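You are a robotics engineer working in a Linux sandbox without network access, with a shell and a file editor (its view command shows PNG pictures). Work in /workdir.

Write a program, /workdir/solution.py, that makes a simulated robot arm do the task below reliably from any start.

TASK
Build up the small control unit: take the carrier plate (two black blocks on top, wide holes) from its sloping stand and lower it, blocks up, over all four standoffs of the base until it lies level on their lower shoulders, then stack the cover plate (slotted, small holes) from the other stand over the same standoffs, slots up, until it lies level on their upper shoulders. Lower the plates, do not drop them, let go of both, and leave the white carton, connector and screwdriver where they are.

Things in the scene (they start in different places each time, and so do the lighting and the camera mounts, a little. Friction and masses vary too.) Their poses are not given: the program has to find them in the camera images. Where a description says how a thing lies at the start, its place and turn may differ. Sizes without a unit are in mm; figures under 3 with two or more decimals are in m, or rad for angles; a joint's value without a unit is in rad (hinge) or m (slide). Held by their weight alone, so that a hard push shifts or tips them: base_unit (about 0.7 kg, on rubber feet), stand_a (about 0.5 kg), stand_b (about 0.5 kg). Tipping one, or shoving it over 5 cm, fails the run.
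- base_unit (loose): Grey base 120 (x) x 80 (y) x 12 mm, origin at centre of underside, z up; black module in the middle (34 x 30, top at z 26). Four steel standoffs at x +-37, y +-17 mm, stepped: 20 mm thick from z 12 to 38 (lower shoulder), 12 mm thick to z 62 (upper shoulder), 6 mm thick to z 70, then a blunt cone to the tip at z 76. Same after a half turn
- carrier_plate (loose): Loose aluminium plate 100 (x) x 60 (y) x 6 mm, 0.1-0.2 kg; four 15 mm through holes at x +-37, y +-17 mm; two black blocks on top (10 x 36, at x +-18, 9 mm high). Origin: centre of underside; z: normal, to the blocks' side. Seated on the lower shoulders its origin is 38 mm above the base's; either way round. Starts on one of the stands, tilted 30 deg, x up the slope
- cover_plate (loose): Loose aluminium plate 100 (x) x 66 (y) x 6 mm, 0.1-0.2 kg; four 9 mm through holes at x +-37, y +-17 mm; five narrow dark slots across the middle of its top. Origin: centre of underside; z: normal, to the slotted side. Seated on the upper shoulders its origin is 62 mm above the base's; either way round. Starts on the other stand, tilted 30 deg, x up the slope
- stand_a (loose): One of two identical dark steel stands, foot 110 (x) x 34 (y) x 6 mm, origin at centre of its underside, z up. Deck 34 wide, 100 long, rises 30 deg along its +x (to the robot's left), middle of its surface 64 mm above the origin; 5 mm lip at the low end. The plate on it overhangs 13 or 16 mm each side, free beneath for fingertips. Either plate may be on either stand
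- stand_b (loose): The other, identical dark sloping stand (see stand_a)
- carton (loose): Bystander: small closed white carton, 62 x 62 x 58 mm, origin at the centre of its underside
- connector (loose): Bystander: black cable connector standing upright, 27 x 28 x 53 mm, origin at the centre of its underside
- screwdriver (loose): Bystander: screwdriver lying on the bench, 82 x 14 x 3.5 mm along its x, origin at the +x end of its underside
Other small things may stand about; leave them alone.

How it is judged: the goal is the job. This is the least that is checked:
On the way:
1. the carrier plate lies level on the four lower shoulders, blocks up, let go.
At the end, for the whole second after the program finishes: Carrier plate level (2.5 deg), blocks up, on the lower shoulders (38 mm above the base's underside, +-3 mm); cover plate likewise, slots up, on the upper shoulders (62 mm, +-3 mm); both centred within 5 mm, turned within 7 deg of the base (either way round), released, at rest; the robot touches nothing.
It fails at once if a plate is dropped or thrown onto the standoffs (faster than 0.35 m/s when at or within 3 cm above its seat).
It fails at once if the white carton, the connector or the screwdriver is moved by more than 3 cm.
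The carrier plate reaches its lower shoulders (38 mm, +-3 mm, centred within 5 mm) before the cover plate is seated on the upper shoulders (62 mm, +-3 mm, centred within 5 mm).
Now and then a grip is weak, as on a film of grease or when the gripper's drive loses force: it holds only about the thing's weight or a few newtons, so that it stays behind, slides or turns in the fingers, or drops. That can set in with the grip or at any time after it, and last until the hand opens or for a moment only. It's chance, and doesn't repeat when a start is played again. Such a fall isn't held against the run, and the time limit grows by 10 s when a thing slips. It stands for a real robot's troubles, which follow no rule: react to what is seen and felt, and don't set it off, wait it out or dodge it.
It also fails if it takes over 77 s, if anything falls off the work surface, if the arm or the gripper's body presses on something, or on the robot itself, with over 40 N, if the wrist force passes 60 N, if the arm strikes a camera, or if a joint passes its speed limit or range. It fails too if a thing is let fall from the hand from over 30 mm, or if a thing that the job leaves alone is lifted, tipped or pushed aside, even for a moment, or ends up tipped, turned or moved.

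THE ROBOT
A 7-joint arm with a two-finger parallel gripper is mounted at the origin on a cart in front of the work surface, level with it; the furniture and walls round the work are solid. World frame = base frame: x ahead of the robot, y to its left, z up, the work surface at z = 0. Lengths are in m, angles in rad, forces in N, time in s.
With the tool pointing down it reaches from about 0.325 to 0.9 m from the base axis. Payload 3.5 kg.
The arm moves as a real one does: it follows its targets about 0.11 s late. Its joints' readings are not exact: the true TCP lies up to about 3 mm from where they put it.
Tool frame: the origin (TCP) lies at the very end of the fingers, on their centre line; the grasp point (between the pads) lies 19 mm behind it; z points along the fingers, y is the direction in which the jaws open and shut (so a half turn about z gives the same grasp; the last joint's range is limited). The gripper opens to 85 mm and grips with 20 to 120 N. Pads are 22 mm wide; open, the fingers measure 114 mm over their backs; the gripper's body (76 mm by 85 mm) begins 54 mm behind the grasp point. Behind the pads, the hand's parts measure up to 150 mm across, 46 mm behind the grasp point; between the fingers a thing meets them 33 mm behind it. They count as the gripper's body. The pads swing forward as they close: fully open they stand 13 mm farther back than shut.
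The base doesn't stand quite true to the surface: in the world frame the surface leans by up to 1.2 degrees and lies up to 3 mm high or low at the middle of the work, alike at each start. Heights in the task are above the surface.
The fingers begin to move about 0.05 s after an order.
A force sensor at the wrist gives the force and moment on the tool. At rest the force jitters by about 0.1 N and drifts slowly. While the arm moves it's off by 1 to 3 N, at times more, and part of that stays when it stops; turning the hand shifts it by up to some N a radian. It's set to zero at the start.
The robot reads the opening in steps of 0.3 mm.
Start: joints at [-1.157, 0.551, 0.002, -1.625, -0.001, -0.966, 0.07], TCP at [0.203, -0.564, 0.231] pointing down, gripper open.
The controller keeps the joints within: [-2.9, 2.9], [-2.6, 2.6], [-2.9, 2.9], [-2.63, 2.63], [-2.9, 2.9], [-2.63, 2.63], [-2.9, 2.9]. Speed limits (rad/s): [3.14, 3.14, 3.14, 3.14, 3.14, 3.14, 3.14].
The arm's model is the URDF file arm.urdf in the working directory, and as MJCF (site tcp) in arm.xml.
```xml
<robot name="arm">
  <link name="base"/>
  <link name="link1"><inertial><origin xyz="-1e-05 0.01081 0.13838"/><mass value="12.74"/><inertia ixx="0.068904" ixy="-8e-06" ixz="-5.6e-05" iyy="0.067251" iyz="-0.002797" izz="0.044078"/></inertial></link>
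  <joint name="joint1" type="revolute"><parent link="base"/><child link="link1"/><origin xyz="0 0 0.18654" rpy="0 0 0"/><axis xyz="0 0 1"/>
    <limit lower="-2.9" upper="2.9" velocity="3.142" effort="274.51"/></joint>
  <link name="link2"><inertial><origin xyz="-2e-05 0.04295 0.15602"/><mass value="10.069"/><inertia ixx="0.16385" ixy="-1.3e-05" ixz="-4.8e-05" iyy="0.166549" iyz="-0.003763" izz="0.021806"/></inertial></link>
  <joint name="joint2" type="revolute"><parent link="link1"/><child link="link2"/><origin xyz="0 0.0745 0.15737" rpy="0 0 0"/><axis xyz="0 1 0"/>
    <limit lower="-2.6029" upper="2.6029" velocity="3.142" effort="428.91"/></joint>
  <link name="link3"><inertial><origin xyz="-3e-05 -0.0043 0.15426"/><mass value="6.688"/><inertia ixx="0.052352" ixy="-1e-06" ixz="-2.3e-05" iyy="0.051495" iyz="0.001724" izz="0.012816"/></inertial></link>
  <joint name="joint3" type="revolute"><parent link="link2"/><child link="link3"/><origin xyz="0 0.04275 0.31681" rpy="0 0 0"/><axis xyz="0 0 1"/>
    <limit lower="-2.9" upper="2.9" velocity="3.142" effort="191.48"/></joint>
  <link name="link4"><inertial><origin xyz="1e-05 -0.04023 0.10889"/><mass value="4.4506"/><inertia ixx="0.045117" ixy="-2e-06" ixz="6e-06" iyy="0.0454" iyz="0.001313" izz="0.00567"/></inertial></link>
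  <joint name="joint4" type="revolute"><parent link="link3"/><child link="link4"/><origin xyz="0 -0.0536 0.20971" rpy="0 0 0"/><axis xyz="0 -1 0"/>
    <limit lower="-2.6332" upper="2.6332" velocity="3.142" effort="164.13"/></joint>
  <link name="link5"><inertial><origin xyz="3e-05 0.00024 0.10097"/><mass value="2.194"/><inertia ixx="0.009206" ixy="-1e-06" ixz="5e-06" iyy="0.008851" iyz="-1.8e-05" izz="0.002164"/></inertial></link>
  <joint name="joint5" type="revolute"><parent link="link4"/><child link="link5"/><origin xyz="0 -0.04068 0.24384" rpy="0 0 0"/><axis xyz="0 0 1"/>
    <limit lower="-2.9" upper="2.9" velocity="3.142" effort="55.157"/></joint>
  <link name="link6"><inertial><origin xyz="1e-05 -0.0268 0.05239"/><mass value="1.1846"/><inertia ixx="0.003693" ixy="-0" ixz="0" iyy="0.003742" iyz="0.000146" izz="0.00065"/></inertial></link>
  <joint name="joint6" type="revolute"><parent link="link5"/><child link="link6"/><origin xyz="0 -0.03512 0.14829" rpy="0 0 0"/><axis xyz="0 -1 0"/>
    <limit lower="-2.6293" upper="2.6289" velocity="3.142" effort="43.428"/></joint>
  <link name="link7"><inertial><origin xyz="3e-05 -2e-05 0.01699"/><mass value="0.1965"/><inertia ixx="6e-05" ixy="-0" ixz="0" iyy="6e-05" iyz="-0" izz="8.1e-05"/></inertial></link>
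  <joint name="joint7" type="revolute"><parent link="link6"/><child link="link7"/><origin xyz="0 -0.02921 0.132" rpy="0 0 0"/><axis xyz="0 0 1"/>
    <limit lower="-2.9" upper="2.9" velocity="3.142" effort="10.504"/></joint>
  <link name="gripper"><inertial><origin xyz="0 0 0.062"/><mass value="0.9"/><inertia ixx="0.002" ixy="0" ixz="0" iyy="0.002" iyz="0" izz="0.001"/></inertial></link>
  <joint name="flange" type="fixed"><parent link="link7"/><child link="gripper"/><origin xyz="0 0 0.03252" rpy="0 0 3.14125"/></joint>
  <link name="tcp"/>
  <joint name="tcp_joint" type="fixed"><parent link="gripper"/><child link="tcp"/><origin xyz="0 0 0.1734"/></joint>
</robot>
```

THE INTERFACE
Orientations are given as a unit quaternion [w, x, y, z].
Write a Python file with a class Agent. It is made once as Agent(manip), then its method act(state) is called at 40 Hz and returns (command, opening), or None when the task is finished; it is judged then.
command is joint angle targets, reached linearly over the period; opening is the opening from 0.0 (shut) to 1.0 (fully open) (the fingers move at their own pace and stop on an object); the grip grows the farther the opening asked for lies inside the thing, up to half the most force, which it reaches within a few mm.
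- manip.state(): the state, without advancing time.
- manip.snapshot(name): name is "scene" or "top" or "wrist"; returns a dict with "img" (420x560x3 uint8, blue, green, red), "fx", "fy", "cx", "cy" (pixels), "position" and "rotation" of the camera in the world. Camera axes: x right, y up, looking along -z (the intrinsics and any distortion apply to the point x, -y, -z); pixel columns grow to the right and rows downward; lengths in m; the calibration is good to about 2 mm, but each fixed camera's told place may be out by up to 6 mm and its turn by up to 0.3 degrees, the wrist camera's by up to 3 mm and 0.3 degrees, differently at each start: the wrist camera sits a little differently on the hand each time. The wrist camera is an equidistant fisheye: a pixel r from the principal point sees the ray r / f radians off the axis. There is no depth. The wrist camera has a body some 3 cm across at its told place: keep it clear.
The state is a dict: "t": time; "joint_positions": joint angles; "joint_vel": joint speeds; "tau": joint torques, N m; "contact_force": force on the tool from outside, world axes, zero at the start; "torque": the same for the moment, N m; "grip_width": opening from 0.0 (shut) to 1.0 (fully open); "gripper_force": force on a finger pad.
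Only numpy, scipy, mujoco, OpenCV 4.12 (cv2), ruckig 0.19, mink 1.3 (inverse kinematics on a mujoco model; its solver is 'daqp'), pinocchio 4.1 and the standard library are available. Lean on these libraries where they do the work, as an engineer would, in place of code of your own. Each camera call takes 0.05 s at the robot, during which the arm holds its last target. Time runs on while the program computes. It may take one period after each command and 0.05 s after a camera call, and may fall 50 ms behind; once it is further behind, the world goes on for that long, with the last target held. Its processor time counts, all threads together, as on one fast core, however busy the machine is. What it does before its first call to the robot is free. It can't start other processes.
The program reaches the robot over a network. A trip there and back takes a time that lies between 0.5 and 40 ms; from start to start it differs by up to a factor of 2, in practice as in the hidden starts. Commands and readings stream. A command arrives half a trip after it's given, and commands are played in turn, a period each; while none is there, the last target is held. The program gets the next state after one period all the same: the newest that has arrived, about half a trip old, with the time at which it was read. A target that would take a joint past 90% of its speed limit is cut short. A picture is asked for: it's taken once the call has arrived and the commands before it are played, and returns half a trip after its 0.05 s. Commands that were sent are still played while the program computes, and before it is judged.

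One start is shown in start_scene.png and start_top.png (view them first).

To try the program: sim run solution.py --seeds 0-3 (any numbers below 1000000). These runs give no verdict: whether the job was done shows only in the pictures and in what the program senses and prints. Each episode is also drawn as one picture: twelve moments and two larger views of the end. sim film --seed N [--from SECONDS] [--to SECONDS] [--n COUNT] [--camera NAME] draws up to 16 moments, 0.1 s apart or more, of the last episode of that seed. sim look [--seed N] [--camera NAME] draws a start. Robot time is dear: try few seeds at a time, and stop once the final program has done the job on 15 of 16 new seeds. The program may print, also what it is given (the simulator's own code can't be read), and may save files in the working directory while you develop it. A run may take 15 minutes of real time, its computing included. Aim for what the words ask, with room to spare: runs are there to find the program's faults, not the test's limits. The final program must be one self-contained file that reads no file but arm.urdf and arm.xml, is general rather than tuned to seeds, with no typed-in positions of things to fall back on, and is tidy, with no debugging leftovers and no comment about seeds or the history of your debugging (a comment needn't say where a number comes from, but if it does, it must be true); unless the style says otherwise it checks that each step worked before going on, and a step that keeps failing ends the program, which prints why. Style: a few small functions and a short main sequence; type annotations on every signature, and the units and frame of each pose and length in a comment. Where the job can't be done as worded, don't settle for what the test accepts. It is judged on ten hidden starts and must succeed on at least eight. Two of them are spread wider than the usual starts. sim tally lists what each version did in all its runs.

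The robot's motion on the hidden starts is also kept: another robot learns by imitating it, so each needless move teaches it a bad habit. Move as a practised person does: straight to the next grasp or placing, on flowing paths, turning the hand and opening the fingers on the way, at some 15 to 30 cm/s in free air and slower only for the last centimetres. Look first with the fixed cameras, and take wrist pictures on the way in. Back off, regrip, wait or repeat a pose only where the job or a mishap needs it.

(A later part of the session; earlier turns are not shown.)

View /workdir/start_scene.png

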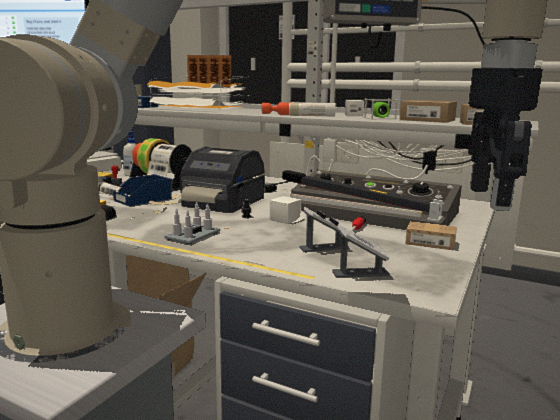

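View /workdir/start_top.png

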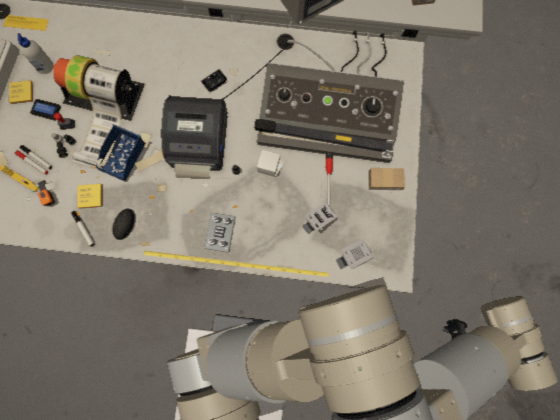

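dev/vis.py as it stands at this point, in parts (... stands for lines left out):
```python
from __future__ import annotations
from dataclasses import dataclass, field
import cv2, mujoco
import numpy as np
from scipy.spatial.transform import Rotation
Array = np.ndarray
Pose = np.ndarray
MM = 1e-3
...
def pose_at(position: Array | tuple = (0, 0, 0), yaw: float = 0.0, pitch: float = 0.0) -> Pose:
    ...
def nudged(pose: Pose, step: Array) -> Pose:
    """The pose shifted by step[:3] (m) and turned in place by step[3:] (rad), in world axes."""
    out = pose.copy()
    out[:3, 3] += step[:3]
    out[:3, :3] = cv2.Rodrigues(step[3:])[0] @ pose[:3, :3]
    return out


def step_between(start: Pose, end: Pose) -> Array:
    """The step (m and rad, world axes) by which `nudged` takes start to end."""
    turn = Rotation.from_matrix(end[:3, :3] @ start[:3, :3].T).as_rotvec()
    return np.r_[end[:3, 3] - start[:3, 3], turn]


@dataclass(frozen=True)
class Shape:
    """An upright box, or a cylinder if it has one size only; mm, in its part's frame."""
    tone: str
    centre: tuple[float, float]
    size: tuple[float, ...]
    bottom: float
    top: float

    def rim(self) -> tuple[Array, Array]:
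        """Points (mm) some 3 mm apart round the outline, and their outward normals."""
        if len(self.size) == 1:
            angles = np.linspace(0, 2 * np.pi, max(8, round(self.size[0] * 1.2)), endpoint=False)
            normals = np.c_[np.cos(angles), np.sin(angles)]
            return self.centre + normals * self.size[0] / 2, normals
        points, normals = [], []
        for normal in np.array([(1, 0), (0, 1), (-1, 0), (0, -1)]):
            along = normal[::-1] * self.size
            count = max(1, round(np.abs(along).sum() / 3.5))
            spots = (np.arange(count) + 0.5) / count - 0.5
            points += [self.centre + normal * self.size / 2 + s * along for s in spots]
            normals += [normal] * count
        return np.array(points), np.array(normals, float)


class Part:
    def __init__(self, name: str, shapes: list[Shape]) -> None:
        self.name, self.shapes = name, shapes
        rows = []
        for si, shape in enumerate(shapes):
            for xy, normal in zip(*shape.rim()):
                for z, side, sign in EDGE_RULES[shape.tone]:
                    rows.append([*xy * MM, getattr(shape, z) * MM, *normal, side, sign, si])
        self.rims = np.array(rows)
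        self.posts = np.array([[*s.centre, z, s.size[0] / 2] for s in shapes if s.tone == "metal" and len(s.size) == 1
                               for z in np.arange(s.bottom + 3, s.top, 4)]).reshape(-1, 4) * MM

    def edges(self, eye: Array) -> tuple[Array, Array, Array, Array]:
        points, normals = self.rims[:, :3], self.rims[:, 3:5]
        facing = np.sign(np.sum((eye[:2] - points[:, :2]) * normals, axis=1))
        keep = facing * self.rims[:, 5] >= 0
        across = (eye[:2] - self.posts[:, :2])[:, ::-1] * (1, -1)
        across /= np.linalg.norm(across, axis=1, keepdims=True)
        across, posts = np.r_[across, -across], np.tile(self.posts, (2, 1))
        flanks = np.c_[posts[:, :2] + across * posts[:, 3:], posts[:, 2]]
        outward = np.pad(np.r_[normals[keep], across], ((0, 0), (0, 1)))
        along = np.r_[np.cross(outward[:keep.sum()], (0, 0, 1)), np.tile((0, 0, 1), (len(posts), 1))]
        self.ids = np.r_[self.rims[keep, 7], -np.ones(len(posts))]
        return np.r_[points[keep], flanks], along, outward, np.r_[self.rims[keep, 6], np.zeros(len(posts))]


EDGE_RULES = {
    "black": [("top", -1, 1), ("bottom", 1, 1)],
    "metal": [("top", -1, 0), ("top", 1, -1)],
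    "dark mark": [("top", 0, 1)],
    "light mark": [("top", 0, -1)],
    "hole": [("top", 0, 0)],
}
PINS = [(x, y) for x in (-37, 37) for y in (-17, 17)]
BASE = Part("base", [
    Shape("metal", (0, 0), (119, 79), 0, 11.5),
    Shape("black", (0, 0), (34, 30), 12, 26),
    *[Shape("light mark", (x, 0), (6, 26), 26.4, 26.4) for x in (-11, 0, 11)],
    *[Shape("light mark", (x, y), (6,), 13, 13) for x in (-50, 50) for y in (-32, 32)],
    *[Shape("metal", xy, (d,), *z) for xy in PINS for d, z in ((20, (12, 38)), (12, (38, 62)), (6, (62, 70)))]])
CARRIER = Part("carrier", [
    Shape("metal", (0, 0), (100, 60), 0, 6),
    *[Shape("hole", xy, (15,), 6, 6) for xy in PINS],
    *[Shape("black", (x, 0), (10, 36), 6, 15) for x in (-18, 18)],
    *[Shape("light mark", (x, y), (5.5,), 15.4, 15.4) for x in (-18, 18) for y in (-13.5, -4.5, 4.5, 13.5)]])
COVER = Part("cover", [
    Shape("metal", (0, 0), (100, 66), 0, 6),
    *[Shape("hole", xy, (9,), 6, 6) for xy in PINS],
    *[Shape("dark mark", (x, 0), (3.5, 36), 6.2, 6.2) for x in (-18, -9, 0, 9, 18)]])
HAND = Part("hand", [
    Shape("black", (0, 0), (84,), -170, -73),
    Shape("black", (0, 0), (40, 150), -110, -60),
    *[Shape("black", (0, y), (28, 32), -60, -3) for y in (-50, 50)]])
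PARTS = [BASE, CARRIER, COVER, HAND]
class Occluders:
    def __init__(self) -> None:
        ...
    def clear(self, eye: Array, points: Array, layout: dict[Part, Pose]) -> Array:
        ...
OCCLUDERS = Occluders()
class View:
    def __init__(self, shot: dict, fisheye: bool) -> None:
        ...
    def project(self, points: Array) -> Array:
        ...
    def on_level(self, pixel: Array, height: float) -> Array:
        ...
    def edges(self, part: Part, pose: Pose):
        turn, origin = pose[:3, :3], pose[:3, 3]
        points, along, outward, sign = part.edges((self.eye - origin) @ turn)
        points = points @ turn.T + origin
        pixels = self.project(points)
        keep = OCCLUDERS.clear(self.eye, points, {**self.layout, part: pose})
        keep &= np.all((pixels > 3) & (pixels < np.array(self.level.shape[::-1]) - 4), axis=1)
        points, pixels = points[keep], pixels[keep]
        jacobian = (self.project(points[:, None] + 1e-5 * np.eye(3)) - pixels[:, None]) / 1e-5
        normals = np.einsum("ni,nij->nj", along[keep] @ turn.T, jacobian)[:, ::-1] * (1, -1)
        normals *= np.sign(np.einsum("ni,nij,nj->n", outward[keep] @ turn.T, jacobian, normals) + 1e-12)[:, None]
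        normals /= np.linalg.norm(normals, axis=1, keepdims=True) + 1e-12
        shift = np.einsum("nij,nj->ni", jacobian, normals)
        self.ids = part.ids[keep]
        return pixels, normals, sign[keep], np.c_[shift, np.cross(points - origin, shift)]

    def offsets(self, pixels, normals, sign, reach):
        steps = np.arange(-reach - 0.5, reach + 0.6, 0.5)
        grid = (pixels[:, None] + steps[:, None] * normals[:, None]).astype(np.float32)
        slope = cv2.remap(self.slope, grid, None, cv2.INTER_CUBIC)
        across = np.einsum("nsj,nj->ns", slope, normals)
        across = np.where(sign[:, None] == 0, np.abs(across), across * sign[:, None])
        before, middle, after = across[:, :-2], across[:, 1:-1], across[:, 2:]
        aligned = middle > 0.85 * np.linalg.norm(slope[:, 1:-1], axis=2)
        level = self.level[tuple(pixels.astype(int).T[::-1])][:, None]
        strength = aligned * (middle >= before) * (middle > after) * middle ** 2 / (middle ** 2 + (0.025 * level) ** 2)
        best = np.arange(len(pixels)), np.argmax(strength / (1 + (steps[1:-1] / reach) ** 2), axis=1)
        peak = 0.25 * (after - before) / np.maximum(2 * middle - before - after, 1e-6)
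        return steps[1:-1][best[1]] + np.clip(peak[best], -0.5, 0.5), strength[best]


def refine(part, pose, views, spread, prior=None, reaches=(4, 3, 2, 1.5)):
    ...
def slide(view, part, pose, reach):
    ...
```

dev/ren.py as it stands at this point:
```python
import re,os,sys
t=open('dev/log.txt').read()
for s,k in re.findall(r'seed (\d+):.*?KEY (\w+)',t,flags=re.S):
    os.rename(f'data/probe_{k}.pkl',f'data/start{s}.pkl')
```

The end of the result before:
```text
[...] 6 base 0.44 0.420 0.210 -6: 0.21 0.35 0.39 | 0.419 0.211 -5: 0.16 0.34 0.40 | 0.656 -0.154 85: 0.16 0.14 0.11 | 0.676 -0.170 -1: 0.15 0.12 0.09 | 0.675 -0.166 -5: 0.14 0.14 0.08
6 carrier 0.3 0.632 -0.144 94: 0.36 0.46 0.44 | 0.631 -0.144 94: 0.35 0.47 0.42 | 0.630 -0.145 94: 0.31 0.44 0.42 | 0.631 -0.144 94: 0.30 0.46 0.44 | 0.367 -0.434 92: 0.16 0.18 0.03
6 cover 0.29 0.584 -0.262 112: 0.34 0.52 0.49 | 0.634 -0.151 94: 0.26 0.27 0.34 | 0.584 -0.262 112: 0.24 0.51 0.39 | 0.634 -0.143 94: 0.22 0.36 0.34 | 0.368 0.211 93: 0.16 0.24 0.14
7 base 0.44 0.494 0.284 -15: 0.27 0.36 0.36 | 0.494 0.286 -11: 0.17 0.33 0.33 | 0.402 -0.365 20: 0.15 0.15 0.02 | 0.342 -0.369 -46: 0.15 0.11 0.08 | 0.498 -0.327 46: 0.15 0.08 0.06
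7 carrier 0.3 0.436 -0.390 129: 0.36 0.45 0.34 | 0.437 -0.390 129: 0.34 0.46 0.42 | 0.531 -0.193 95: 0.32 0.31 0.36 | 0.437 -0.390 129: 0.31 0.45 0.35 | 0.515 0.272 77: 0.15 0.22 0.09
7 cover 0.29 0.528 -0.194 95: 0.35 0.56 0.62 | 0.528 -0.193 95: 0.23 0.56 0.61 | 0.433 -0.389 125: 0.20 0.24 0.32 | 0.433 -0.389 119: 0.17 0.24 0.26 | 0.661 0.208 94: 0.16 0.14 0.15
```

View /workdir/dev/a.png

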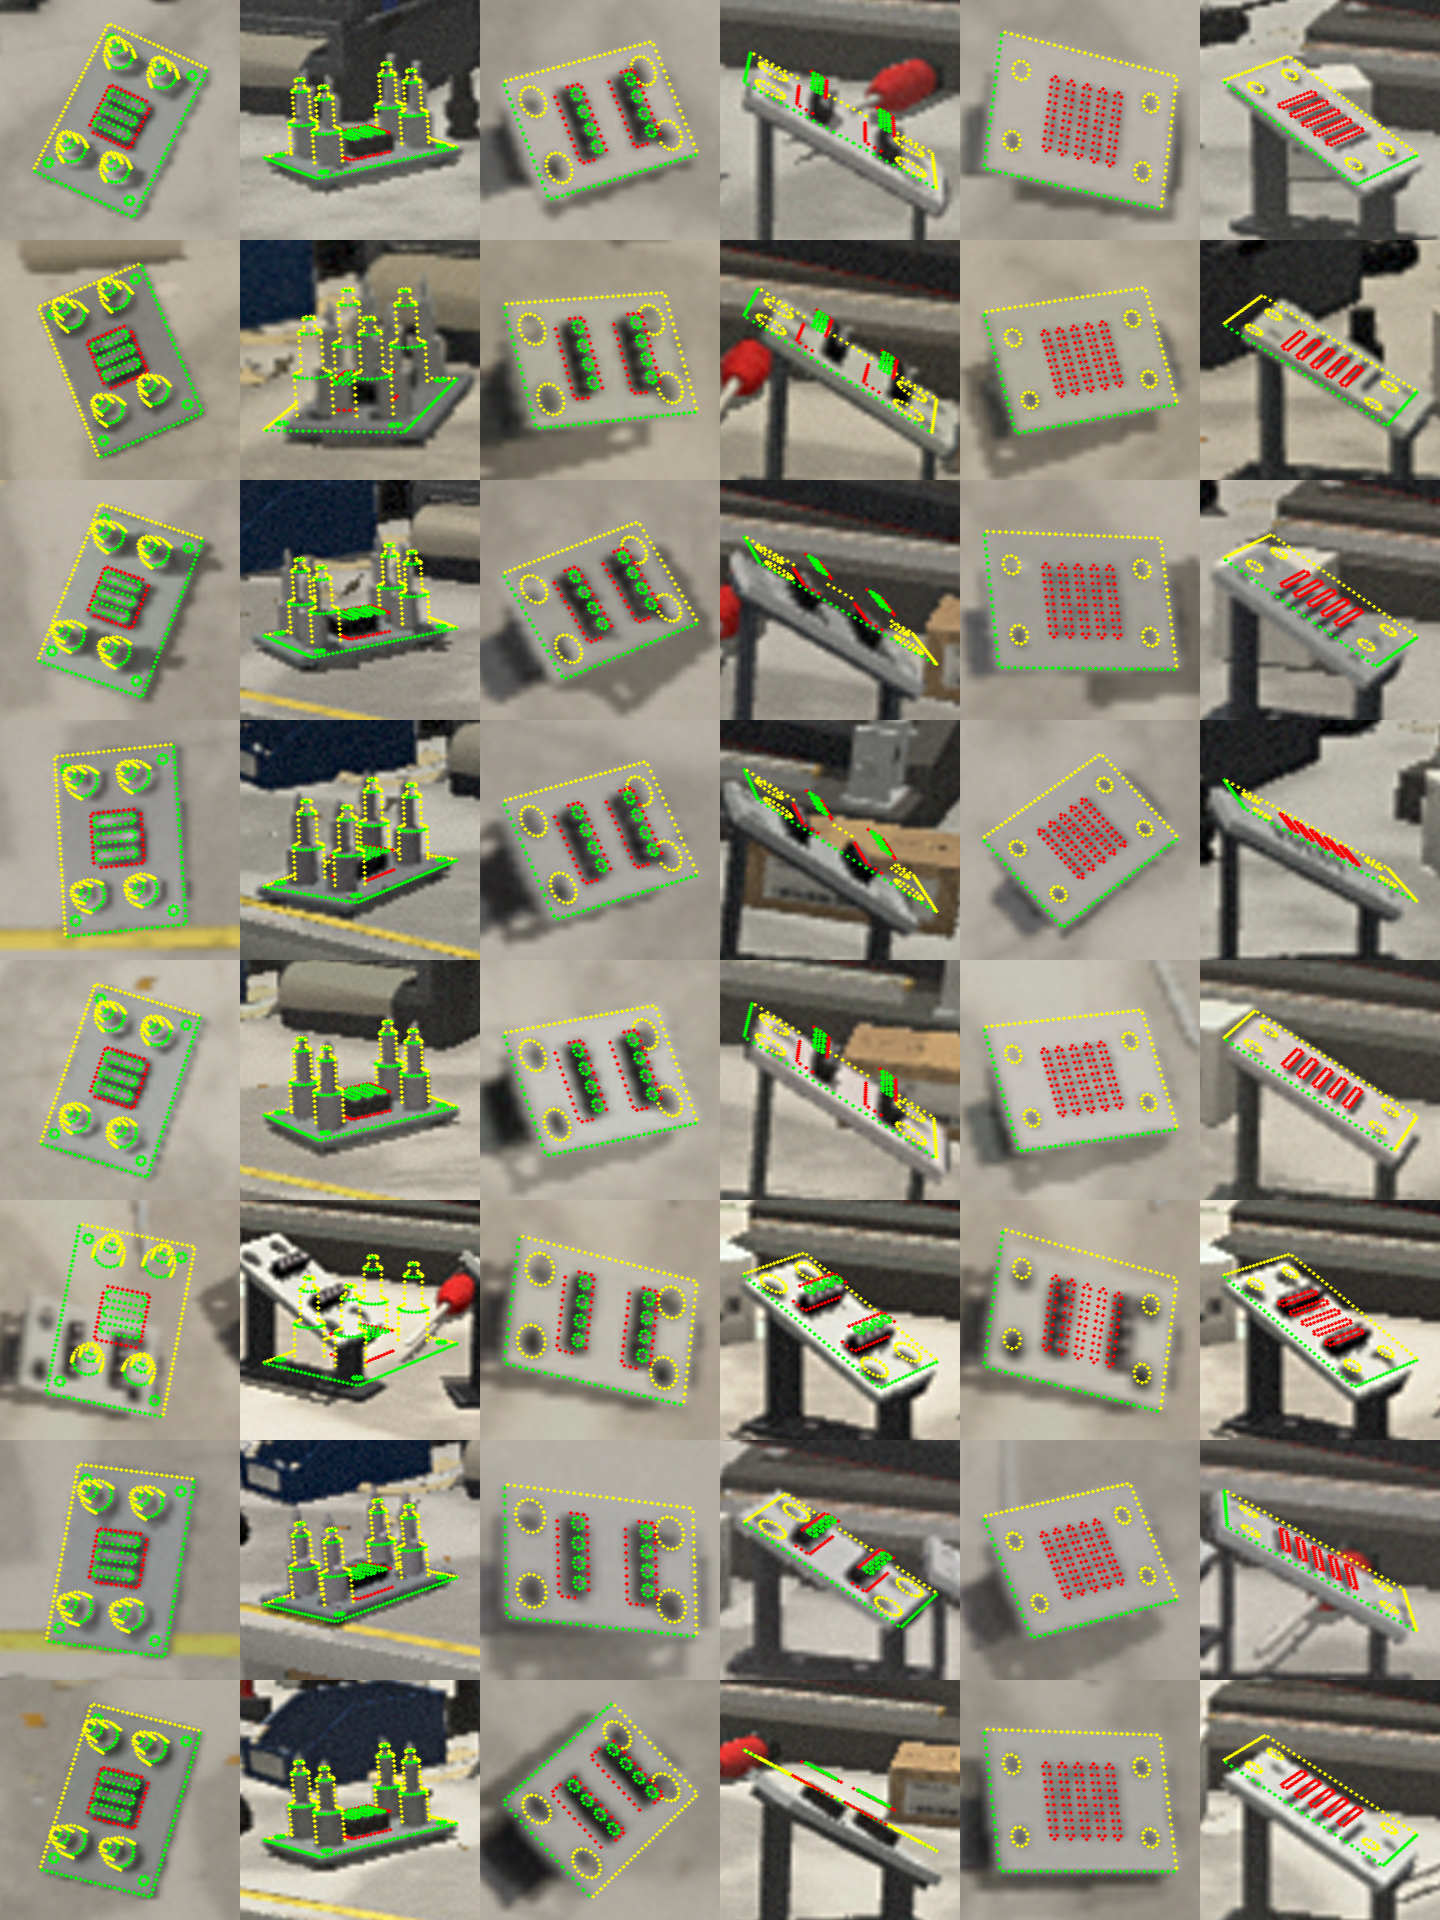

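```bash
cd /workdir; cat > solution.py <<'E'
"""Stack the carrier plate and then the cover plate over the standoffs of the base.

The fixed cameras find the parts roughly; wrist pictures taken on the way in fix them by fitting
their edges. The held plate and the base are measured in the same pictures, so the errors of the
camera mount and of the joint readings largely cancel.

Lengths are in m and angles in rad unless marked. A Pose is a 4x4 matrix, in the world frame
unless marked. The parts' frames have their origin at the centre of the underside and z up.
"""
from __future__ import annotations

from collections.abc import Callable, Generator, Iterable
from dataclasses import dataclass
from typing import Any

import cv2
import mink
import mujoco
import numpy as np
from scipy.spatial.transform import Rotation

Array = np.ndarray
Pose = np.ndarray
Steps = Generator[None, None, Any]  # yields once per control period

MM = 1e-3
DEG = np.pi / 180
PERIOD = 1 / 40  # s


class Mishap(Exception):
    """A step did not work."""


# ---------------------------------------------------------------- poses

def pose_at(position: Iterable[float] = (0, 0, 0), yaw: float = 0.0, pitch: float = 0.0) -> Pose:
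    """The pose at a position (m), turned about z and then about its own y (rad)."""
    cy, sy, cp, sp = np.cos(yaw), np.sin(yaw), np.cos(pitch), np.sin(pitch)
    x, y, z = position
    return np.array([[cy * cp, -sy, cy * sp, x], [sy * cp, cy, sy * sp, y], [-sp, 0, cp, z], [0, 0, 0, 1]])


def nudged(pose: Pose, step: Array) -> Pose:
    """The pose shifted by step[:3] (m) and turned in place by step[3:] (rad), in world axes."""
    out = pose.copy()
    out[:3, 3] += step[:3]
    out[:3, :3] = cv2.Rodrigues(step[3:])[0] @ pose[:3, :3]
    return out


def step_between(start: Pose, end: Pose) -> Array:
    """The step (m and rad, world axes) by which `nudged` takes start to end."""
    turn = Rotation.from_matrix(end[:3, :3] @ start[:3, :3].T).as_rotvec()
    return np.r_[end[:3, 3] - start[:3, 3], turn]


def at_height(pose: Pose, height: float) -> Pose:
    """The pose moved straight up or down to a world z (m)."""
    return pose_at((0, 0, height - pose[2, 3])) @ pose


def handy(pose: Pose) -> Pose:
    """Of a part's two half turns, the one with x ahead and to the right: the camera's side."""
    bearing = np.arctan2(pose[1, 3], pose[0, 3]) - 40 * DEG
    return pose if pose[:2, 0] @ (np.cos(bearing), np.sin(bearing)) > 0 else pose @ pose_at(yaw=np.pi)


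# ---------------------------------------------------------------- the parts

# Per tone, the rims that show as edges: (level, side, contrast). Side is 1 towards the camera,
# -1 away from it, 0 all round; contrast is 1 if darker inside, -1 if lighter, 0 if unknown.
EDGE_RULES = {
    "black": [("top", -1, 1), ("bottom", 1, 1)],
    "metal": [("top", -1, 0), ("top", 1, -1)],
    "dark mark": [("top", 0, 1)],
    "light mark": [("top", 0, -1)],
    "hole": [("top", 0, 0)],
}


@dataclass(frozen=True)
class Shape:
    """An upright box, or a cylinder if it has one size only; mm, in its part's frame."""
    tone: str
    centre: tuple[float, float]
    size: tuple[float, ...]
    bottom: float
    top: float

    def rim(self) -> list[tuple[Array, Array]]:
        """Points (mm) some 3 mm apart round the outline, each with its outward normal."""
        if len(self.size) == 1:
            angles = np.linspace(0, 2 * np.pi, max(8, round(self.size[0] * 1.2)), endpoint=False)
            return [(self.centre + n * self.size[0] / 2, n) for n in np.c_[np.cos(angles), np.sin(angles)]]
        rim = []
        for normal in np.array([(1, 0), (0, 1), (-1, 0), (0, -1)]):
            along = np.abs(normal[::-1]) * self.size
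            count = max(1, round(along.sum() / 3.5))
            middle = self.centre + normal * self.size / 2
            rim += [(middle + ((i + 0.5) / count - 0.5) * along, normal) for i in range(count)]
        return rim


class Part:
    """A rigid thing made of shapes, of which the first is its body."""

    def __init__(self, name: str, shapes: list[Shape], seat: float = 0.0) -> None:
        self.name, self.shapes = name, shapes
        self.seat = seat  # m above the base's origin, when in place
        self.width = shapes[0].size[-1] * MM  # m, along y
        self.rims = np.array([[*xy * MM, getattr(s, level) * MM, *normal, side, contrast]
                              for s in shapes for xy, normal in s.rim()
                              for level, side, contrast in EDGE_RULES[s.tone]])
        self.posts = MM * np.reshape([[*s.centre, z, s.size[0] / 2]
                                      for s in shapes if s.tone == "metal" and len(s.size) == 1
                                      for z in np.arange(s.bottom + 3, s.top, 4)], (-1, 4))

    def edges(self, eye: Array) -> tuple[Array, Array, Array, Array]:
        """Edge points (m), tangents, outward normals and contrasts as seen from eye; part frame."""
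        facing = np.sum((eye[:2] - self.rims[:, :2]) * self.rims[:, 3:5], axis=1)
        rims = self.rims[facing * self.rims[:, 5] >= 0]
        across = (eye[:2] - self.posts[:, :2])[:, ::-1] * (1, -1)
        across /= np.linalg.norm(across, axis=1, keepdims=True)
        across, posts = np.r_[across, -across], np.r_[self.posts, self.posts]
        flanks = np.c_[posts[:, :2] + across * posts[:, 3:], posts[:, 2]]
        outward = np.c_[np.r_[rims[:, 3:5], across], np.zeros(len(rims) + len(posts))]
        along = np.r_[outward[:len(rims), [1, 0, 2]] * (1, -1, 0), np.tile((0, 0, 1), (len(posts), 1))]
        return np.r_[rims[:, :3], flanks], along, outward, np.r_[rims[:, 6], np.zeros(len(posts))]


PINS = [(x, y) for x in (-37, 37) for y in (-17, 17)]  # mm
BASE = Part("base", [
    Shape("metal", (0, 0), (119, 79), 0, 11.5),
    Shape("black", (0, 0), (34, 30), 12, 26),
    *[Shape("light mark", (x, 0), (6, 26), 26.4, 26.4) for x in (-11, 0, 11)],
    *[Shape("light mark", (x, y), (6,), 13, 13) for x in (-50, 50) for y in (-32, 32)],
    *[Shape("metal", xy, (thickness,), bottom, top)
      for xy in PINS for thickness, bottom, top in ((20, 12, 38), (12, 38, 62), (6, 62, 70))]])
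CARRIER = Part("carrier plate", seat=38 * MM, shapes=[
    Shape("metal", (0, 0), (100, 60), 0, 6),
    *[Shape("hole", xy, (15,), 6, 6) for xy in PINS],
    *[Shape("black", (x, 0), (10, 36), 6, 15) for x in (-18, 18)],
    *[Shape("light mark", (x, y), (5.5,), 15.4, 15.4) for x in (-18, 18) for y in (-13.5, -4.5, 4.5, 13.5)]])
COVER = Part("cover plate", seat=62 * MM, shapes=[
    Shape("metal", (0, 0), (100, 66), 0, 6),
    *[Shape("hole", xy, (9,), 6, 6) for xy in PINS],
    *[Shape("dark mark", (x, 0), (3.5, 36), 6.2, 6.2) for x in (-18, -9, 0, 9, 18)]])
HAND = Part("hand", [  # tool frame; a rough outline of what it hides from the wrist camera
    Shape("black", (0, 0), (80,), -130, -76),
    *[Shape("black", (0, y), (36, 44), -110, -52) for y in (-50, 50)],
    *[Shape("black", (0, y), (24, 24), -52, -5) for y in (-47, 47)]])
PARTS = [BASE, CARRIER, COVER, HAND]
Layout = dict[Part, Pose]

DECK_HEIGHT, DECK_PITCH = 64 * MM, -30 * DEG  # of a plate on its stand, above the surface


# ---------------------------------------------------------------- seeing

def solid_model() -> mujoco.MjData:
    """The parts as movable solids, slightly shrunk so that they do not hide their own edges."""
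    spec = mujoco.MjSpec()
    for part in PARTS:
        body = spec.worldbody.add_body(mocap=True)
        for s in part.shapes:
            if s.top > s.bottom:
                half = (np.r_[s.size, s.top - s.bottom] / 2 - 0.15) * MM
                kind = mujoco.mjtGeom.mjGEOM_BOX if len(half) == 3 else mujoco.mjtGeom.mjGEOM_CYLINDER
                body.add_geom(type=kind, size=np.resize(half, 3), pos=np.r_[s.centre, (s.top + s.bottom) / 2] * MM)
    return mujoco.MjData(spec.compile())


SOLIDS = solid_model()


def unhidden(eye: Array, points: Array, layout: Layout) -> Array:
    """Which points (m, world) can be seen from eye (m, world) past the parts in the layout."""
    SOLIDS.mocap_pos[:] = (0, 0, -9)
    for part, pose in layout.items():
        SOLIDS.mocap_pos[PARTS.index(part)] = pose[:3, 3]
        mujoco.mju_mat2Quat(SOLIDS.mocap_quat[PARTS.index(part)], pose[:3, :3].ravel())
    mujoco.mj_kinematics(SOLIDS.model, SOLIDS)
    hit, share = np.zeros(len(points), np.int32), np.zeros(len(points))
    mujoco.mj_multiRay(SOLIDS.model, SOLIDS, eye, (points - eye).ravel(), None, True, -1,
                       hit, share, None, len(points), 5.0)
    return (hit < 0) | (share > 1)


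class View:
    """One picture, with its camera and the things known to stand in its way."""

    def __init__(self, shot: dict[str, Any], fisheye: bool) -> None:
        self.fisheye = fisheye
        self.layout: Layout = {}
        self.camera = pose_at(shot["position"])  # x right, y down, z ahead
        self.camera[:3, :3] = Rotation.from_quat(shot["rotation"], scalar_first=True).as_matrix() * (1, -1, -1)
        self.eye = self.camera[:3, 3]
        self.focal, self.centre = np.array([shot["fx"], shot["fy"]]), np.array([shot["cx"], shot["cy"]])
        grey = cv2.GaussianBlur(cv2.cvtColor(shot["img"], cv2.COLOR_BGR2GRAY).astype(np.float32), (3, 3), 0.6)
        gx, gy = cv2.Scharr(grey, -1, 1, 0, scale=1 / 32), cv2.Scharr(grey, -1, 0, 1, scale=1 / 32)
        self.slope = cv2.merge([gx, gy])
        self.level = cv2.blur(grey, (7, 7)) + 20
        size = cv2.magnitude(gx, gy) + 1e-6
        scale = 1 / (size + 0.03 * self.level)
        # Edge directions with and without their sign, little affected by light and shadow.
        self.field = cv2.merge([gx * scale, gy * scale, (gx * gx - gy * gy) * scale / size, 2 * gx * gy * scale / size])

    def project(self, points: Array) -> Array:
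        """Pixels of points (m, world)."""
        local = (points - self.eye) @ self.camera[:3, :3]
        if not self.fisheye:
            return self.centre + self.focal * local[..., :2] / local[..., 2:]
        radius = np.hypot(local[..., :1], local[..., 1:2]) + 1e-12
        return self.centre + self.focal * local[..., :2] / radius * np.arctan2(radius, local[..., 2:])

    def on_level(self, pixel: Array, height: float) -> Array:
        """The point (m, world) that a pixel sees at a world z (m)."""
        flat = (pixel - self.centre) / self.focal
        angle = np.linalg.norm(flat) + 1e-12
        ray = self.camera[:3, :3] @ np.r_[flat, angle / np.tan(angle) if self.fisheye else 1]
        return self.eye + ray * (height - self.eye[2]) / ray[2]

    def edges(self, part: Part, pose: Pose) -> tuple[Array, Array, Array, Array]:
        """The visible edges: pixels, normals, contrasts, and their shift (px) per step of the pose."""
        turn, origin = pose[:3, :3], pose[:3, 3]
        points, along, outward, contrast = part.edges((self.eye - origin) @ turn)
        points = points @ turn.T + origin
        pixels = self.project(points)
        keep = unhidden(self.eye, points, {**self.layout, part: pose})
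        keep &= np.all((pixels > 3) & (pixels < np.array(self.level.shape[::-1]) - 4), axis=1)
        points, pixels = points[keep], pixels[keep]
        jacobian = (self.project(points[:, None] + 1e-5 * np.eye(3)) - pixels[:, None]) / 1e-5
        normals = np.einsum("ni,nij->nj", along[keep] @ turn.T, jacobian)[:, ::-1] * (1, -1)
        normals *= np.sign(np.einsum("ni,nij,nj->n", outward[keep] @ turn.T, jacobian, normals))[:, None]
        normals /= np.linalg.norm(normals, axis=1, keepdims=True) + 1e-12
        shift = np.einsum("nij,nj->ni", jacobian, normals)
        return pixels, normals, contrast[keep], np.c_[shift, np.cross(points - origin, shift)]

    def offsets(self, pixels: Array, normals: Array, contrast: Array, reach: float) -> tuple[Array, Array]:
        """How far (px) along each normal the picture shows the edge, and how clearly (0 to 1)."""
        steps = np.arange(-reach - 0.5, reach + 0.6, 0.5)
        grid = (pixels[:, None] + steps[:, None] * normals[:, None]).astype(np.float32)
        slope = cv2.remap(self.slope, grid, None, cv2.INTER_CUBIC)
        across = np.einsum("nsj,nj->ns", slope, normals)
        across = np.where(contrast[:, None] == 0, np.abs(across), across * contrast[:, None])
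        before, middle, after, steps = across[:, :-2], across[:, 1:-1], across[:, 2:], steps[1:-1]
        is_edge = (middle >= before) & (middle > after) & (middle > 0.85 * np.linalg.norm(slope[:, 1:-1], axis=2))
        faint = 0.025 * self.level[tuple(pixels.astype(int).T[::-1])][:, None]
        clarity = is_edge * middle ** 2 / (middle ** 2 + faint ** 2)
        best = np.arange(len(pixels)), np.argmax(clarity / (1 + (steps / reach) ** 2), axis=1)
        peak = 0.25 * (after - before) / np.maximum(2 * middle - before - after, 1e-6)
        return steps[best[1]] + peak[best].clip(-0.5, 0.5), clarity[best]


@dataclass
class Match:
    """A pose of a part, and the share of its edges that the pictures bear out there."""
    pose: Pose
    score: float


def best_of(matches: Iterable[Match], count: int = 1) -> list[Match]:
    """The best matches, best first."""
    return sorted(matches, key=lambda match: -match.score)[:count]


def slide(part: Part, pose: Pose, view: View, reach: int) -> Match:
    """The best match when the part is slid horizontally by up to reach (px)."""
    pixels, normals, contrast, _ = view.edges(part, pose)
    if len(pixels) < 40:
        return Match(pose, 0.0)
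    (nx, ny), unsigned = normals.T, contrast == 0
    votes = np.c_[contrast * nx, contrast * ny, unsigned * (nx * nx - ny * ny), unsigned * 2 * nx * ny]
    cells = np.rint(pixels).astype(int)
    low, high = cells.min(axis=0), cells.max(axis=0) + 1
    template = np.zeros((*(high - low)[::-1], 4), np.float32)
    np.add.at(template, tuple((cells - low).T[::-1]), votes)
    start, stop = np.maximum(low - reach, 0), high + reach
    window = view.field[start[1]:stop[1], start[0]:stop[0]]
    _, score, _, spot = cv2.minMaxLoc(cv2.matchTemplate(window, template, cv2.TM_CCORR))
    moved = pose.copy()
    moved[:3, 3] = view.on_level(view.project(pose[:3, 3]) + spot + start - low, pose[2, 3])
    return Match(moved, score / len(pixels))


def fit(part: Part, guess: Pose, views: list[View], spread: Array,
        reaches: tuple[float, ...] = (4, 3, 2, 1.5)) -> Match:
    """Fit the part's edges to the views. Spread: doubt about the guess (m and rad, part axes)."""
    axes = np.kron(np.eye(2), guess[:3, :3])
    stiffness = axes @ np.diag(spread ** -2) @ axes.T
    pose = guess
    for reach in reaches:
        found = [(edges[3], *view.offsets(*edges[:3], reach))
                 for view in views if len((edges := view.edges(part, pose))[0]) >= 40]
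        if not found:
            return Match(guess, 0.0)
        rows, offsets, clarity = map(np.concatenate, zip(*found))
        step, pull = np.zeros(6), stiffness @ step_between(pose, guess)
        for _ in range(4):
            weighted = rows.T * clarity / (1 + ((offsets - rows @ step) / (0.4 * reach)) ** 2) ** 2
            step = np.linalg.solve(weighted @ rows + stiffness, weighted @ offsets + pull)
        pose = nudged(pose, step)
    return Match(pose, float(np.mean(clarity * (np.abs(offsets - rows @ step) < 0.8))))


def doubt(shift: tuple[float, float, float], turn: tuple[float, float, float]) -> Array:
    """A spread for `fit`, from shifts along (mm) and turns about (degrees) the part's axes."""
    return np.r_[np.multiply(shift, MM), np.multiply(turn, DEG)]


UPRIGHT = doubt((20, 20, 4), (0.7, 0.7, 10))  # standing on the surface
LOOSE = doubt((10, 10, 10), (3, 3, 6))
GRIPPED = doubt((10, 3, 10), (0.4, 10, 0.6))  # the pads leave it free to slide and to pitch
SURE = 0.35  # least score of a true match in a wrist picture


def follow(part: Part, guess: Pose, view: View, spread: Array, reach: int = 20) -> Match:
    """Fit a part that lies within reach (px) and a few degrees of the guess."""
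    turned = (nudged(guess, np.r_[0, 0, 0, 0, 0, yaw * DEG]) for yaw in (-4, 0, 4))
    return fit(part, best_of(slide(part, pose, view, reach) for pose in turned)[0].pose, [view], spread)


def sightings(part: Part, top: View, scene: View, height: float, pitch: float, yaws: Array) -> list[Match]:
    """Likely poses of a part within the arm's reach, found from above and checked from the side."""
    rough = []
    for y in (-0.45, -0.15, 0.15, 0.45):
        rough += best_of((slide(part, pose_at((0.55, y, height), yaw, pitch), top, 62) for yaw in yaws), 4)
    fitted = [fit(part, match.pose, [top], doubt((20, 20, 3), (0.3, 0.3, 10)), (2, 1.5, 1.5)) for match in rough]
    return [Match(match.pose, match.score + slide(part, match.pose, scene, 6).score) for match in fitted]


def survey(top: View, scene: View) -> Layout:
    """Where the base and the two plates are, to about a centimetre."""
    base = best_of(sightings(BASE, top, scene, 0, 0, np.arange(-90, 90, 9) * DEG))[0]
    carriers, covers = (sightings(plate, top, scene, DECK_HEIGHT, DECK_PITCH, np.arange(27, 154, 9) * DEG)
                        for plate in (CARRIER, COVER))
    pairs = [(a, b) for a in carriers for b in covers if np.linalg.norm(a.pose[:2, 3] - b.pose[:2, 3]) > 0.06]
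    carrier, cover = max(pairs, key=lambda pair: pair[0].score + pair[1].score)
    found = {BASE: base, CARRIER: carrier, COVER: cover}
    for part, match in found.items():
        if match.score < 0.4:
            raise Mishap(f"the fixed cameras do not show the {part.name}")
    return {part: handy(match.pose) for part, match in found.items()}


# ---------------------------------------------------------------- moving

JAW_SPAN = 85 * MM
TURN_RATE = 1.4  # rad/s


@dataclass
class Stroke:
    """A straight move with soft ends. Strokes add up, so overlapping ones flow into each other."""
    step: Array  # m and rad, world axes
    cruise: float  # s from its start until it begins to slow down
    ramp: float  # s to speed up or slow down
    age: float = 0.0  # s

    def progress(self) -> float:
        """The share of the step made so far."""
        times = np.array([self.age, self.age - self.cruise]) / self.ramp
        eased = times.clip(0, 1)
        travel = eased ** 3 - eased ** 4 / 2 + np.maximum(times - 1, 0)
        return (travel[0] - travel[1]) * self.ramp / self.cruise


class Robot:
    """The arm, its gripper and its senses."""

    def __init__(self, manip: Any) -> None:
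        model = mujoco.MjModel.from_xml_path("arm.xml")
        self.sensed, self.ordered = mink.Configuration(model), mink.Configuration(model)
        self.reach_task = mink.FrameTask("tcp", "site", position_cost=1.0, orientation_cost=0.5)
        self.elbow_task = mink.PostureTask(model, cost=[0, 0, 0.02, 0, 0, 0, 0])
        self.limits = [mink.ConfigurationLimit(model, min_distance_from_limits=0.05)]
        self.manip, self.state = manip, manip.state()
        self.ordered.update(self.state["joint_positions"])
        self.elbow_task.set_target(self.ordered.q)
        self.anchor = self.goal = self.target = self.hand()  # TCP before, after and amid the strokes
        self.strokes: list[Stroke] = []
        self.opening = JAW_SPAN  # m, as ordered
        self.holding: Part | None = None
        self.mount = np.linalg.inv(self.hand()) @ View(manip.snapshot("wrist"), True).camera  # tool frame

    def hand(self) -> Pose:
        """The TCP as the joints read it."""
        self.sensed.update(self.state["joint_positions"])
        return self.sensed.get_transform_frame_to_world("tcp", "site").as_matrix()

    def gap(self) -> float:
        """The opening (m) as read."""
        return self.state["grip_width"] * JAW_SPAN

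    def move(self, goal: Pose, speed: float, ramp: float = 0.4) -> None:
        """Start a stroke that takes the TCP on to goal, at speed (m/s)."""
        step = step_between(self.goal, goal)
        cruise = max(np.linalg.norm(step[:3]) / speed, np.linalg.norm(step[3:]) / TURN_RATE, PERIOD)
        self.strokes.append(Stroke(step, cruise, ramp))
        self.goal = goal

    def halt(self, pose: Pose) -> None:
        """Give up all strokes and hold the TCP at pose."""
        self.strokes, self.anchor, self.goal = [], pose, pose

    def tick(self, duration: float = PERIOD) -> Steps:
        """Advance the strokes by duration (s) in one period, and check that the plate is still held."""
        self.target = self.anchor
        for stroke in self.strokes:
            stroke.age += duration
            self.target = nudged(self.target, stroke.step * stroke.progress())
        if all(stroke.age >= stroke.cruise + stroke.ramp for stroke in self.strokes):
            self.halt(self.goal)
        self.reach_task.set_target(mink.SE3.from_matrix(self.target))
        for _ in range(2):
            velocity = mink.solve_ik(self.ordered, [self.reach_task, self.elbow_task], PERIOD, "daqp",
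                                     damping=1e-5, limits=self.limits)
            self.ordered.integrate_inplace(velocity, PERIOD)
        yield
        if self.holding and self.gap() < self.holding.width - 7 * MM:
            raise Mishap("it slipped out of the fingers")

    def flow(self, lead: float = 0.0) -> Steps:
        """Run until lead (s) before the strokes begin to slow down: the moment to add the next."""
        while any(stroke.age < stroke.cruise - lead for stroke in self.strokes):
            yield from self.tick()

    def wait(self, duration: float, done: Callable[[], bool] = lambda: False) -> Steps:
        """Run for duration (s) or until done; returns whether it is done."""
        for _ in range(round(duration / PERIOD)):
            yield from self.tick()
            if done():
                return True
        return False

    def feel(self, limit: float) -> Steps:
        """Run the strokes out, or stop on a force of limit (N); returns whether there was one."""
        calm, tail = [self.state["contact_force"]] * 2, 5
        while self.strokes or (tail := tail - 1):
            yield from self.tick()
            calm.append(self.state["contact_force"])
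            if np.linalg.norm(np.mean(calm[-2:], axis=0) - np.median(calm[:12], axis=0)) > limit:
                self.halt(at_height(self.target, self.hand()[2, 3]))
                return True
        return False

    def look(self) -> Steps:
        """A wrist View. The strokes run ahead just before it, to bridge the pause that it takes."""
        yield from self.tick(2 * PERIOD)
        view = View(self.manip.snapshot("wrist"), True)
        view.layout[HAND] = view.camera @ np.linalg.inv(self.mount)
        return view


# ---------------------------------------------------------------- the job

FAST, NEAR, SLOW, CREEP = 0.27, 0.15, 0.035, 0.012  # m/s
TRAVEL_HEIGHT = 0.125  # world z of the TCP between places; clears stands and standoffs
HOVER = 0.086  # of a plate's origin above the base's, just clear of the standoffs' tips
GRASP = pose_at((0, 0, -13 * MM)) @ np.diag([1.0, -1, -1, 1])  # the TCP in the frame of a plate


def pick(robot: Robot, plate: Part, layout: Layout) -> Steps:
    """Come in along the plate's normal, looking on the way, and grip it across its width."""
    robot.opening = JAW_SPAN
    for distance, speed in ((0.09, FAST), (0.03, NEAR)):
        robot.move(layout[plate] @ pose_at((0, 0, distance)) @ GRASP, speed)
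        yield from robot.flow(lead=2 * PERIOD)
        match = follow(plate, layout[plate], (yield from robot.look()), LOOSE)
        if match.score < SURE:
            raise Mishap("it is not where it was seen")
        layout[plate] = match.pose
    robot.move(layout[plate] @ GRASP, 0.08, ramp=0.3)
    if (yield from robot.feel(12)):
        raise Mishap("the fingers met something on the way in")
    robot.opening = plate.width - 12 * MM
    if not (yield from robot.wait(0.8, lambda: robot.state["gripper_force"] > 40)):
        raise Mishap("the grip is not firm")
    robot.holding = plate


def see_held(plate: Part, view: View, held: Pose) -> Pose:
    """The held plate's pose in the tool frame, from an earlier one."""
    match = follow(plate, view.layout[HAND] @ held, view, GRIPPED)
    if match.score < SURE:
        raise Mishap("it has turned in the fingers")
    view.layout[plate] = match.pose
    return np.linalg.inv(view.layout[HAND]) @ match.pose


def over_base(layout: Layout, held: Pose, height: float, back: float = 0.0) -> Pose:
    """The TCP that puts the held plate height (m) above the base and back (m) along its -x."""
    return layout[BASE] @ pose_at((-back, 0, height)) @ np.linalg.inv(held)


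def carry(robot: Robot, plate: Part, layout: Layout) -> Steps:
    """Bring the plate above the standoffs, lining it up on the way; returns it in the tool frame."""
    held = np.linalg.inv(GRASP)
    robot.move(at_height(robot.goal, TRAVEL_HEIGHT), 0.2)
    yield from robot.flow()
    views = []
    for height, back, speed in ((0.135, 0.045, FAST), (0.11, 0.02, 0.1)):
        robot.move(over_base(layout, held, height, back), speed)
        yield from robot.flow(lead=2 * PERIOD)
        view = yield from robot.look()
        if plate is COVER:
            view.layout[CARRIER] = layout[CARRIER]
        held = see_held(plate, view, held)
        views.append(view)
        match = fit(BASE, layout[BASE], views, UPRIGHT) if views[1:] else follow(BASE, layout[BASE], view, UPRIGHT)
        if match.score < SURE:
            raise Mishap("the base is not where it was seen")
        layout[BASE] = match.pose
    robot.move(over_base(layout, held, HOVER), 0.1)
    yield from robot.flow()
    return held


def lower(robot: Robot, plate: Part, layout: Layout, held: Pose) -> Steps:
    """Lower the plate until it is felt to land on its shoulders."""
    yield from robot.wait(0.15)
    robot.move(over_base(layout, held, plate.seat + 3 * MM), SLOW, ramp=0.25)
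    stopped = yield from robot.feel(8)
    if not stopped:
        robot.move(over_base(layout, held, plate.seat - 4 * MM), CREEP, ramp=0.1)
        stopped = yield from robot.feel(4)
    layout[plate] = robot.hand() @ held
    if (np.linalg.inv(layout[BASE]) @ layout[plate])[2, 3] > plate.seat + 4 * MM:
        raise Mishap("it caught on the standoffs")


def let_go(robot: Robot, plate: Part, layout: Layout) -> Steps:
    """Open and rise, checking on the way that the plate lies in place."""
    robot.holding, robot.opening = None, plate.width + 16 * MM
    yield from robot.wait(0.8, lambda: robot.gap() > plate.width + 5 * MM)
    robot.move(at_height(robot.goal, TRAVEL_HEIGHT), 0.2)
    yield from robot.flow(lead=2 * PERIOD)
    view = yield from robot.look()
    view.layout[BASE] = layout[BASE]
    match = follow(plate, layout[plate], view, LOOSE)
    layout[plate] = match.pose
    error = step_between(layout[BASE] @ pose_at((0, 0, plate.seat)), match.pose)
    print(plate.name, "seat error", (error[:3] / MM).round(1), (error[3:] / DEG).round(1), round(match.score, 2))


def job(robot: Robot) -> Steps:
    """The main sequence."""
    layout = survey(*(View(robot.manip.snapshot(name), False) for name in ("top", "scene")))
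    for plate in (CARRIER, COVER):
        yield from pick(robot, plate, layout)
        held = yield from carry(robot, plate, layout)
        yield from lower(robot, plate, layout, held)
        yield from let_go(robot, plate, layout)
    yield from robot.wait(0.5)


class Agent:
    """Plays the job, one control period per call."""

    def __init__(self, manip: Any) -> None:
        cv2.setNumThreads(1)
        self.robot = Robot(manip)
        self.steps = job(self.robot)

    def act(self, state: dict[str, Any]) -> tuple[Array, float] | None:
        """Joint targets (rad) and opening (0 to 1), or None at the end."""
        self.robot.state = state
        try:
            next(self.steps)
        except StopIteration:
            return None
        except Mishap as mishap:
            print(f"Giving up: {mishap}.")
            return None
        return self.robot.ordered.q, self.robot.opening / JAW_SPAN
E
cat > dev/rec.py <<'E'
import sys,pickle,time,hashlib,os
sys.path.insert(0,'/workdir');sys.dont_write_bytecode=True
import numpy as np, solution as S
np.set_printoptions(precision=2,suppress=True,linewidth=200)
LOG=dict(ticks=[],pics=[],fits=[],ev=[])
class Proxy:
    def __init__(s,m): s.m=m;s.t=0;s.phase='start'
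    def state(s): return s.m.state()
    def snapshot(s,n):
        c=s.m.snapshot(n);c['tag']=f"{s.phase} {s.t:.1f}";c['name']=n;c['t']=s.t;LOG['pics'].append(c);return c
P=[None]
_V=S.View.__init__
def V(s,shot,f): _V(s,shot,f);s.idx=len(LOG['pics'])-1
S.View.__init__=V
_fit=S.fit
def fit(part,guess,views,*a,**k):
    m=_fit(part,guess,views,*a,**k)
    if views[0].fisheye: LOG['fits'].append(dict(part=part.name,guess=guess,pose=m.pose,score=m.score,views=[v.idx for v in views],layout={p.name:T for p,T in views[-1].layout.items()},phase=P[0].phase,t=P[0].t))
    return m
S.fit=fit
def wrap(n):
    f=getattr(S,n)
    def g(*a,**k):
        P[0].phase=n;LOG['ev'].append((P[0].t,n))
        try: r=yield from f(*a,**k)
        except S.Mishap as e:
            LOG['ev'].append((P[0].t,'MISHAP '+str(e)));raise
        return r
    setattr(S,n,g)
for n in ('pick','carry','lower','let_go','recover','line_up','set_down','lift'):
    if hasattr(S,n): wrap(n)
class Agent(S.Agent):
    def __init__(s,m):
        P[0]=Proxy(m);super().__init__(P[0])
    def act(s,st):
        P[0].t=st['t'];t=time.process_time()
        try: r=super().act(st)
        except Exception:
            import traceback;traceback.print_exc();r=None
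        LOG['ticks'].append((st,r,s.robot.target,s.robot.hand(),P[0].phase,time.process_time()-t))
        if r is None or st['t']>75:
            r=None
            top=[c for c in LOG['pics'] if c['name']=='top'][0]
            k=hashlib.md5(top['position'].tobytes()).hexdigest()[:6]
            pickle.dump(LOG,open(f'data/rec_{k}.pkl','wb'));print('KEY',k)
            print(' '.join(f'{t:.1f}:{n}' for t,n in LOG['ev']),f"end {st['t']:.1f}")
            print('scores',' '.join(f"{f['part'][:3]}{f['score']:.2f}" for f in LOG['fits'][:30]))
        return r
E
cat > dev/go.sh <<'E'
cd /workdir; sim run ${2:-dev/rec.py} --seeds $1 > dev/log.txt; grep -v KEY dev/log.txt | sed 's/(forces smoothed.*limit)//'
python - <<'P'
import re,os
t=open('dev/log.txt').read()
for blk in re.split(r'(?m)^(?=seed \d+:)',t):
    m=re.match(r'seed (\d+):.*?KEY (\w+)',blk,flags=re.S)
    if m: os.rename(f'data/rec_{m[2]}.pkl',f'data/run{m[1]}.pkl')
P
E
bash dev/go.sh 0-3
```

```text
seed 0: ran (18.42 s, 1.09 s of it while the program computed)
  peaks : {'wrist_N': 7.93, 'joint_speed': 0.27}
  printed:
    carrier plate seat error [ 0.3 -0.2  0.1] [-0.3 -0.   0.1] 0.65
    cover plate seat error [ 0.7 -0.4 -0.5] [-0.5 -1.3  0.2] 0.88
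    0.1:pick 4.2:carry 6.8:lower 9.1:let_go 9.8:pick 12.3:carry 14.5:lower 16.0:let_go end 17.1
    scores car0.75 car0.74 car0.53 bas0.59 car0.56 bas0.53 car0.65 cov0.82 cov0.92 cov0.69 bas0.58 cov0.71 bas0.50 cov0.88
seed 1: ran (19.72 s, 1.02 s of it while the program computed)
  peaks : {'wrist_N': 8.86, 'joint_speed': 0.23}
  printed:
    carrier plate seat error [-0.7 -0.3  0.6] [-0.8  1.7 -0.2] 0.68
    cover plate seat error [ 0.3  0.  -1.8] [-0.4 -0.3 -0.2] 0.76
    0.1:pick 4.4:carry 7.5:lower 9.8:let_go 10.4:pick 13.2:carry 15.7:lower 17.3:let_go end 18.4
    scores car0.89 car0.76 car0.67 bas0.60 car0.63 bas0.56 car0.68 cov0.80 cov0.82 cov0.75 bas0.50 cov0.69 bas0.46 cov0.76
seed 2: ran (10.72 s, 0.98 s of it while the program computed)
  peaks : {'wrist_N': 10.52, 'joint_speed': 0.28}
  printed:
    Giving up: it caught on the standoffs.
    0.1:pick 4.3:carry 7.7:lower 9.4:MISHAP it caught on the standoffs end 9.4
    scores car0.74 car0.69 car0.66 bas0.56 car0.67 bas0.37
seed 3: ran (16.17 s, 1.07 s of it while the program computed)
  peaks : {'wrist_N': 8.78, 'joint_speed': 0.41}
  printed:
    carrier plate seat error [-0.1 -0.2  0.1] [-0.4  0.1  0.1] 0.53
    Giving up: the base is not where it was seen.
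    0.1:pick 4.3:carry 7.8:lower 10.1:let_go 10.7:pick 13.4:carry 14.8:MISHAP the base is not where it was seen end 14.8
    scores car0.78 car0.69 car0.37 bas0.43 car0.51 bas0.45 car0.53 cov0.72 cov0.71 cov0.69 bas0.32
seed 0 drawn, picture: /workdir/pics/film_15_0.png
seed 1 drawn, picture: /workdir/pics/film_15_1.png
seed 2 drawn, picture: /workdir/pics/film_15_2.png
seed 3 drawn, picture: /workdir/pics/film_15_3.png
4 run
```

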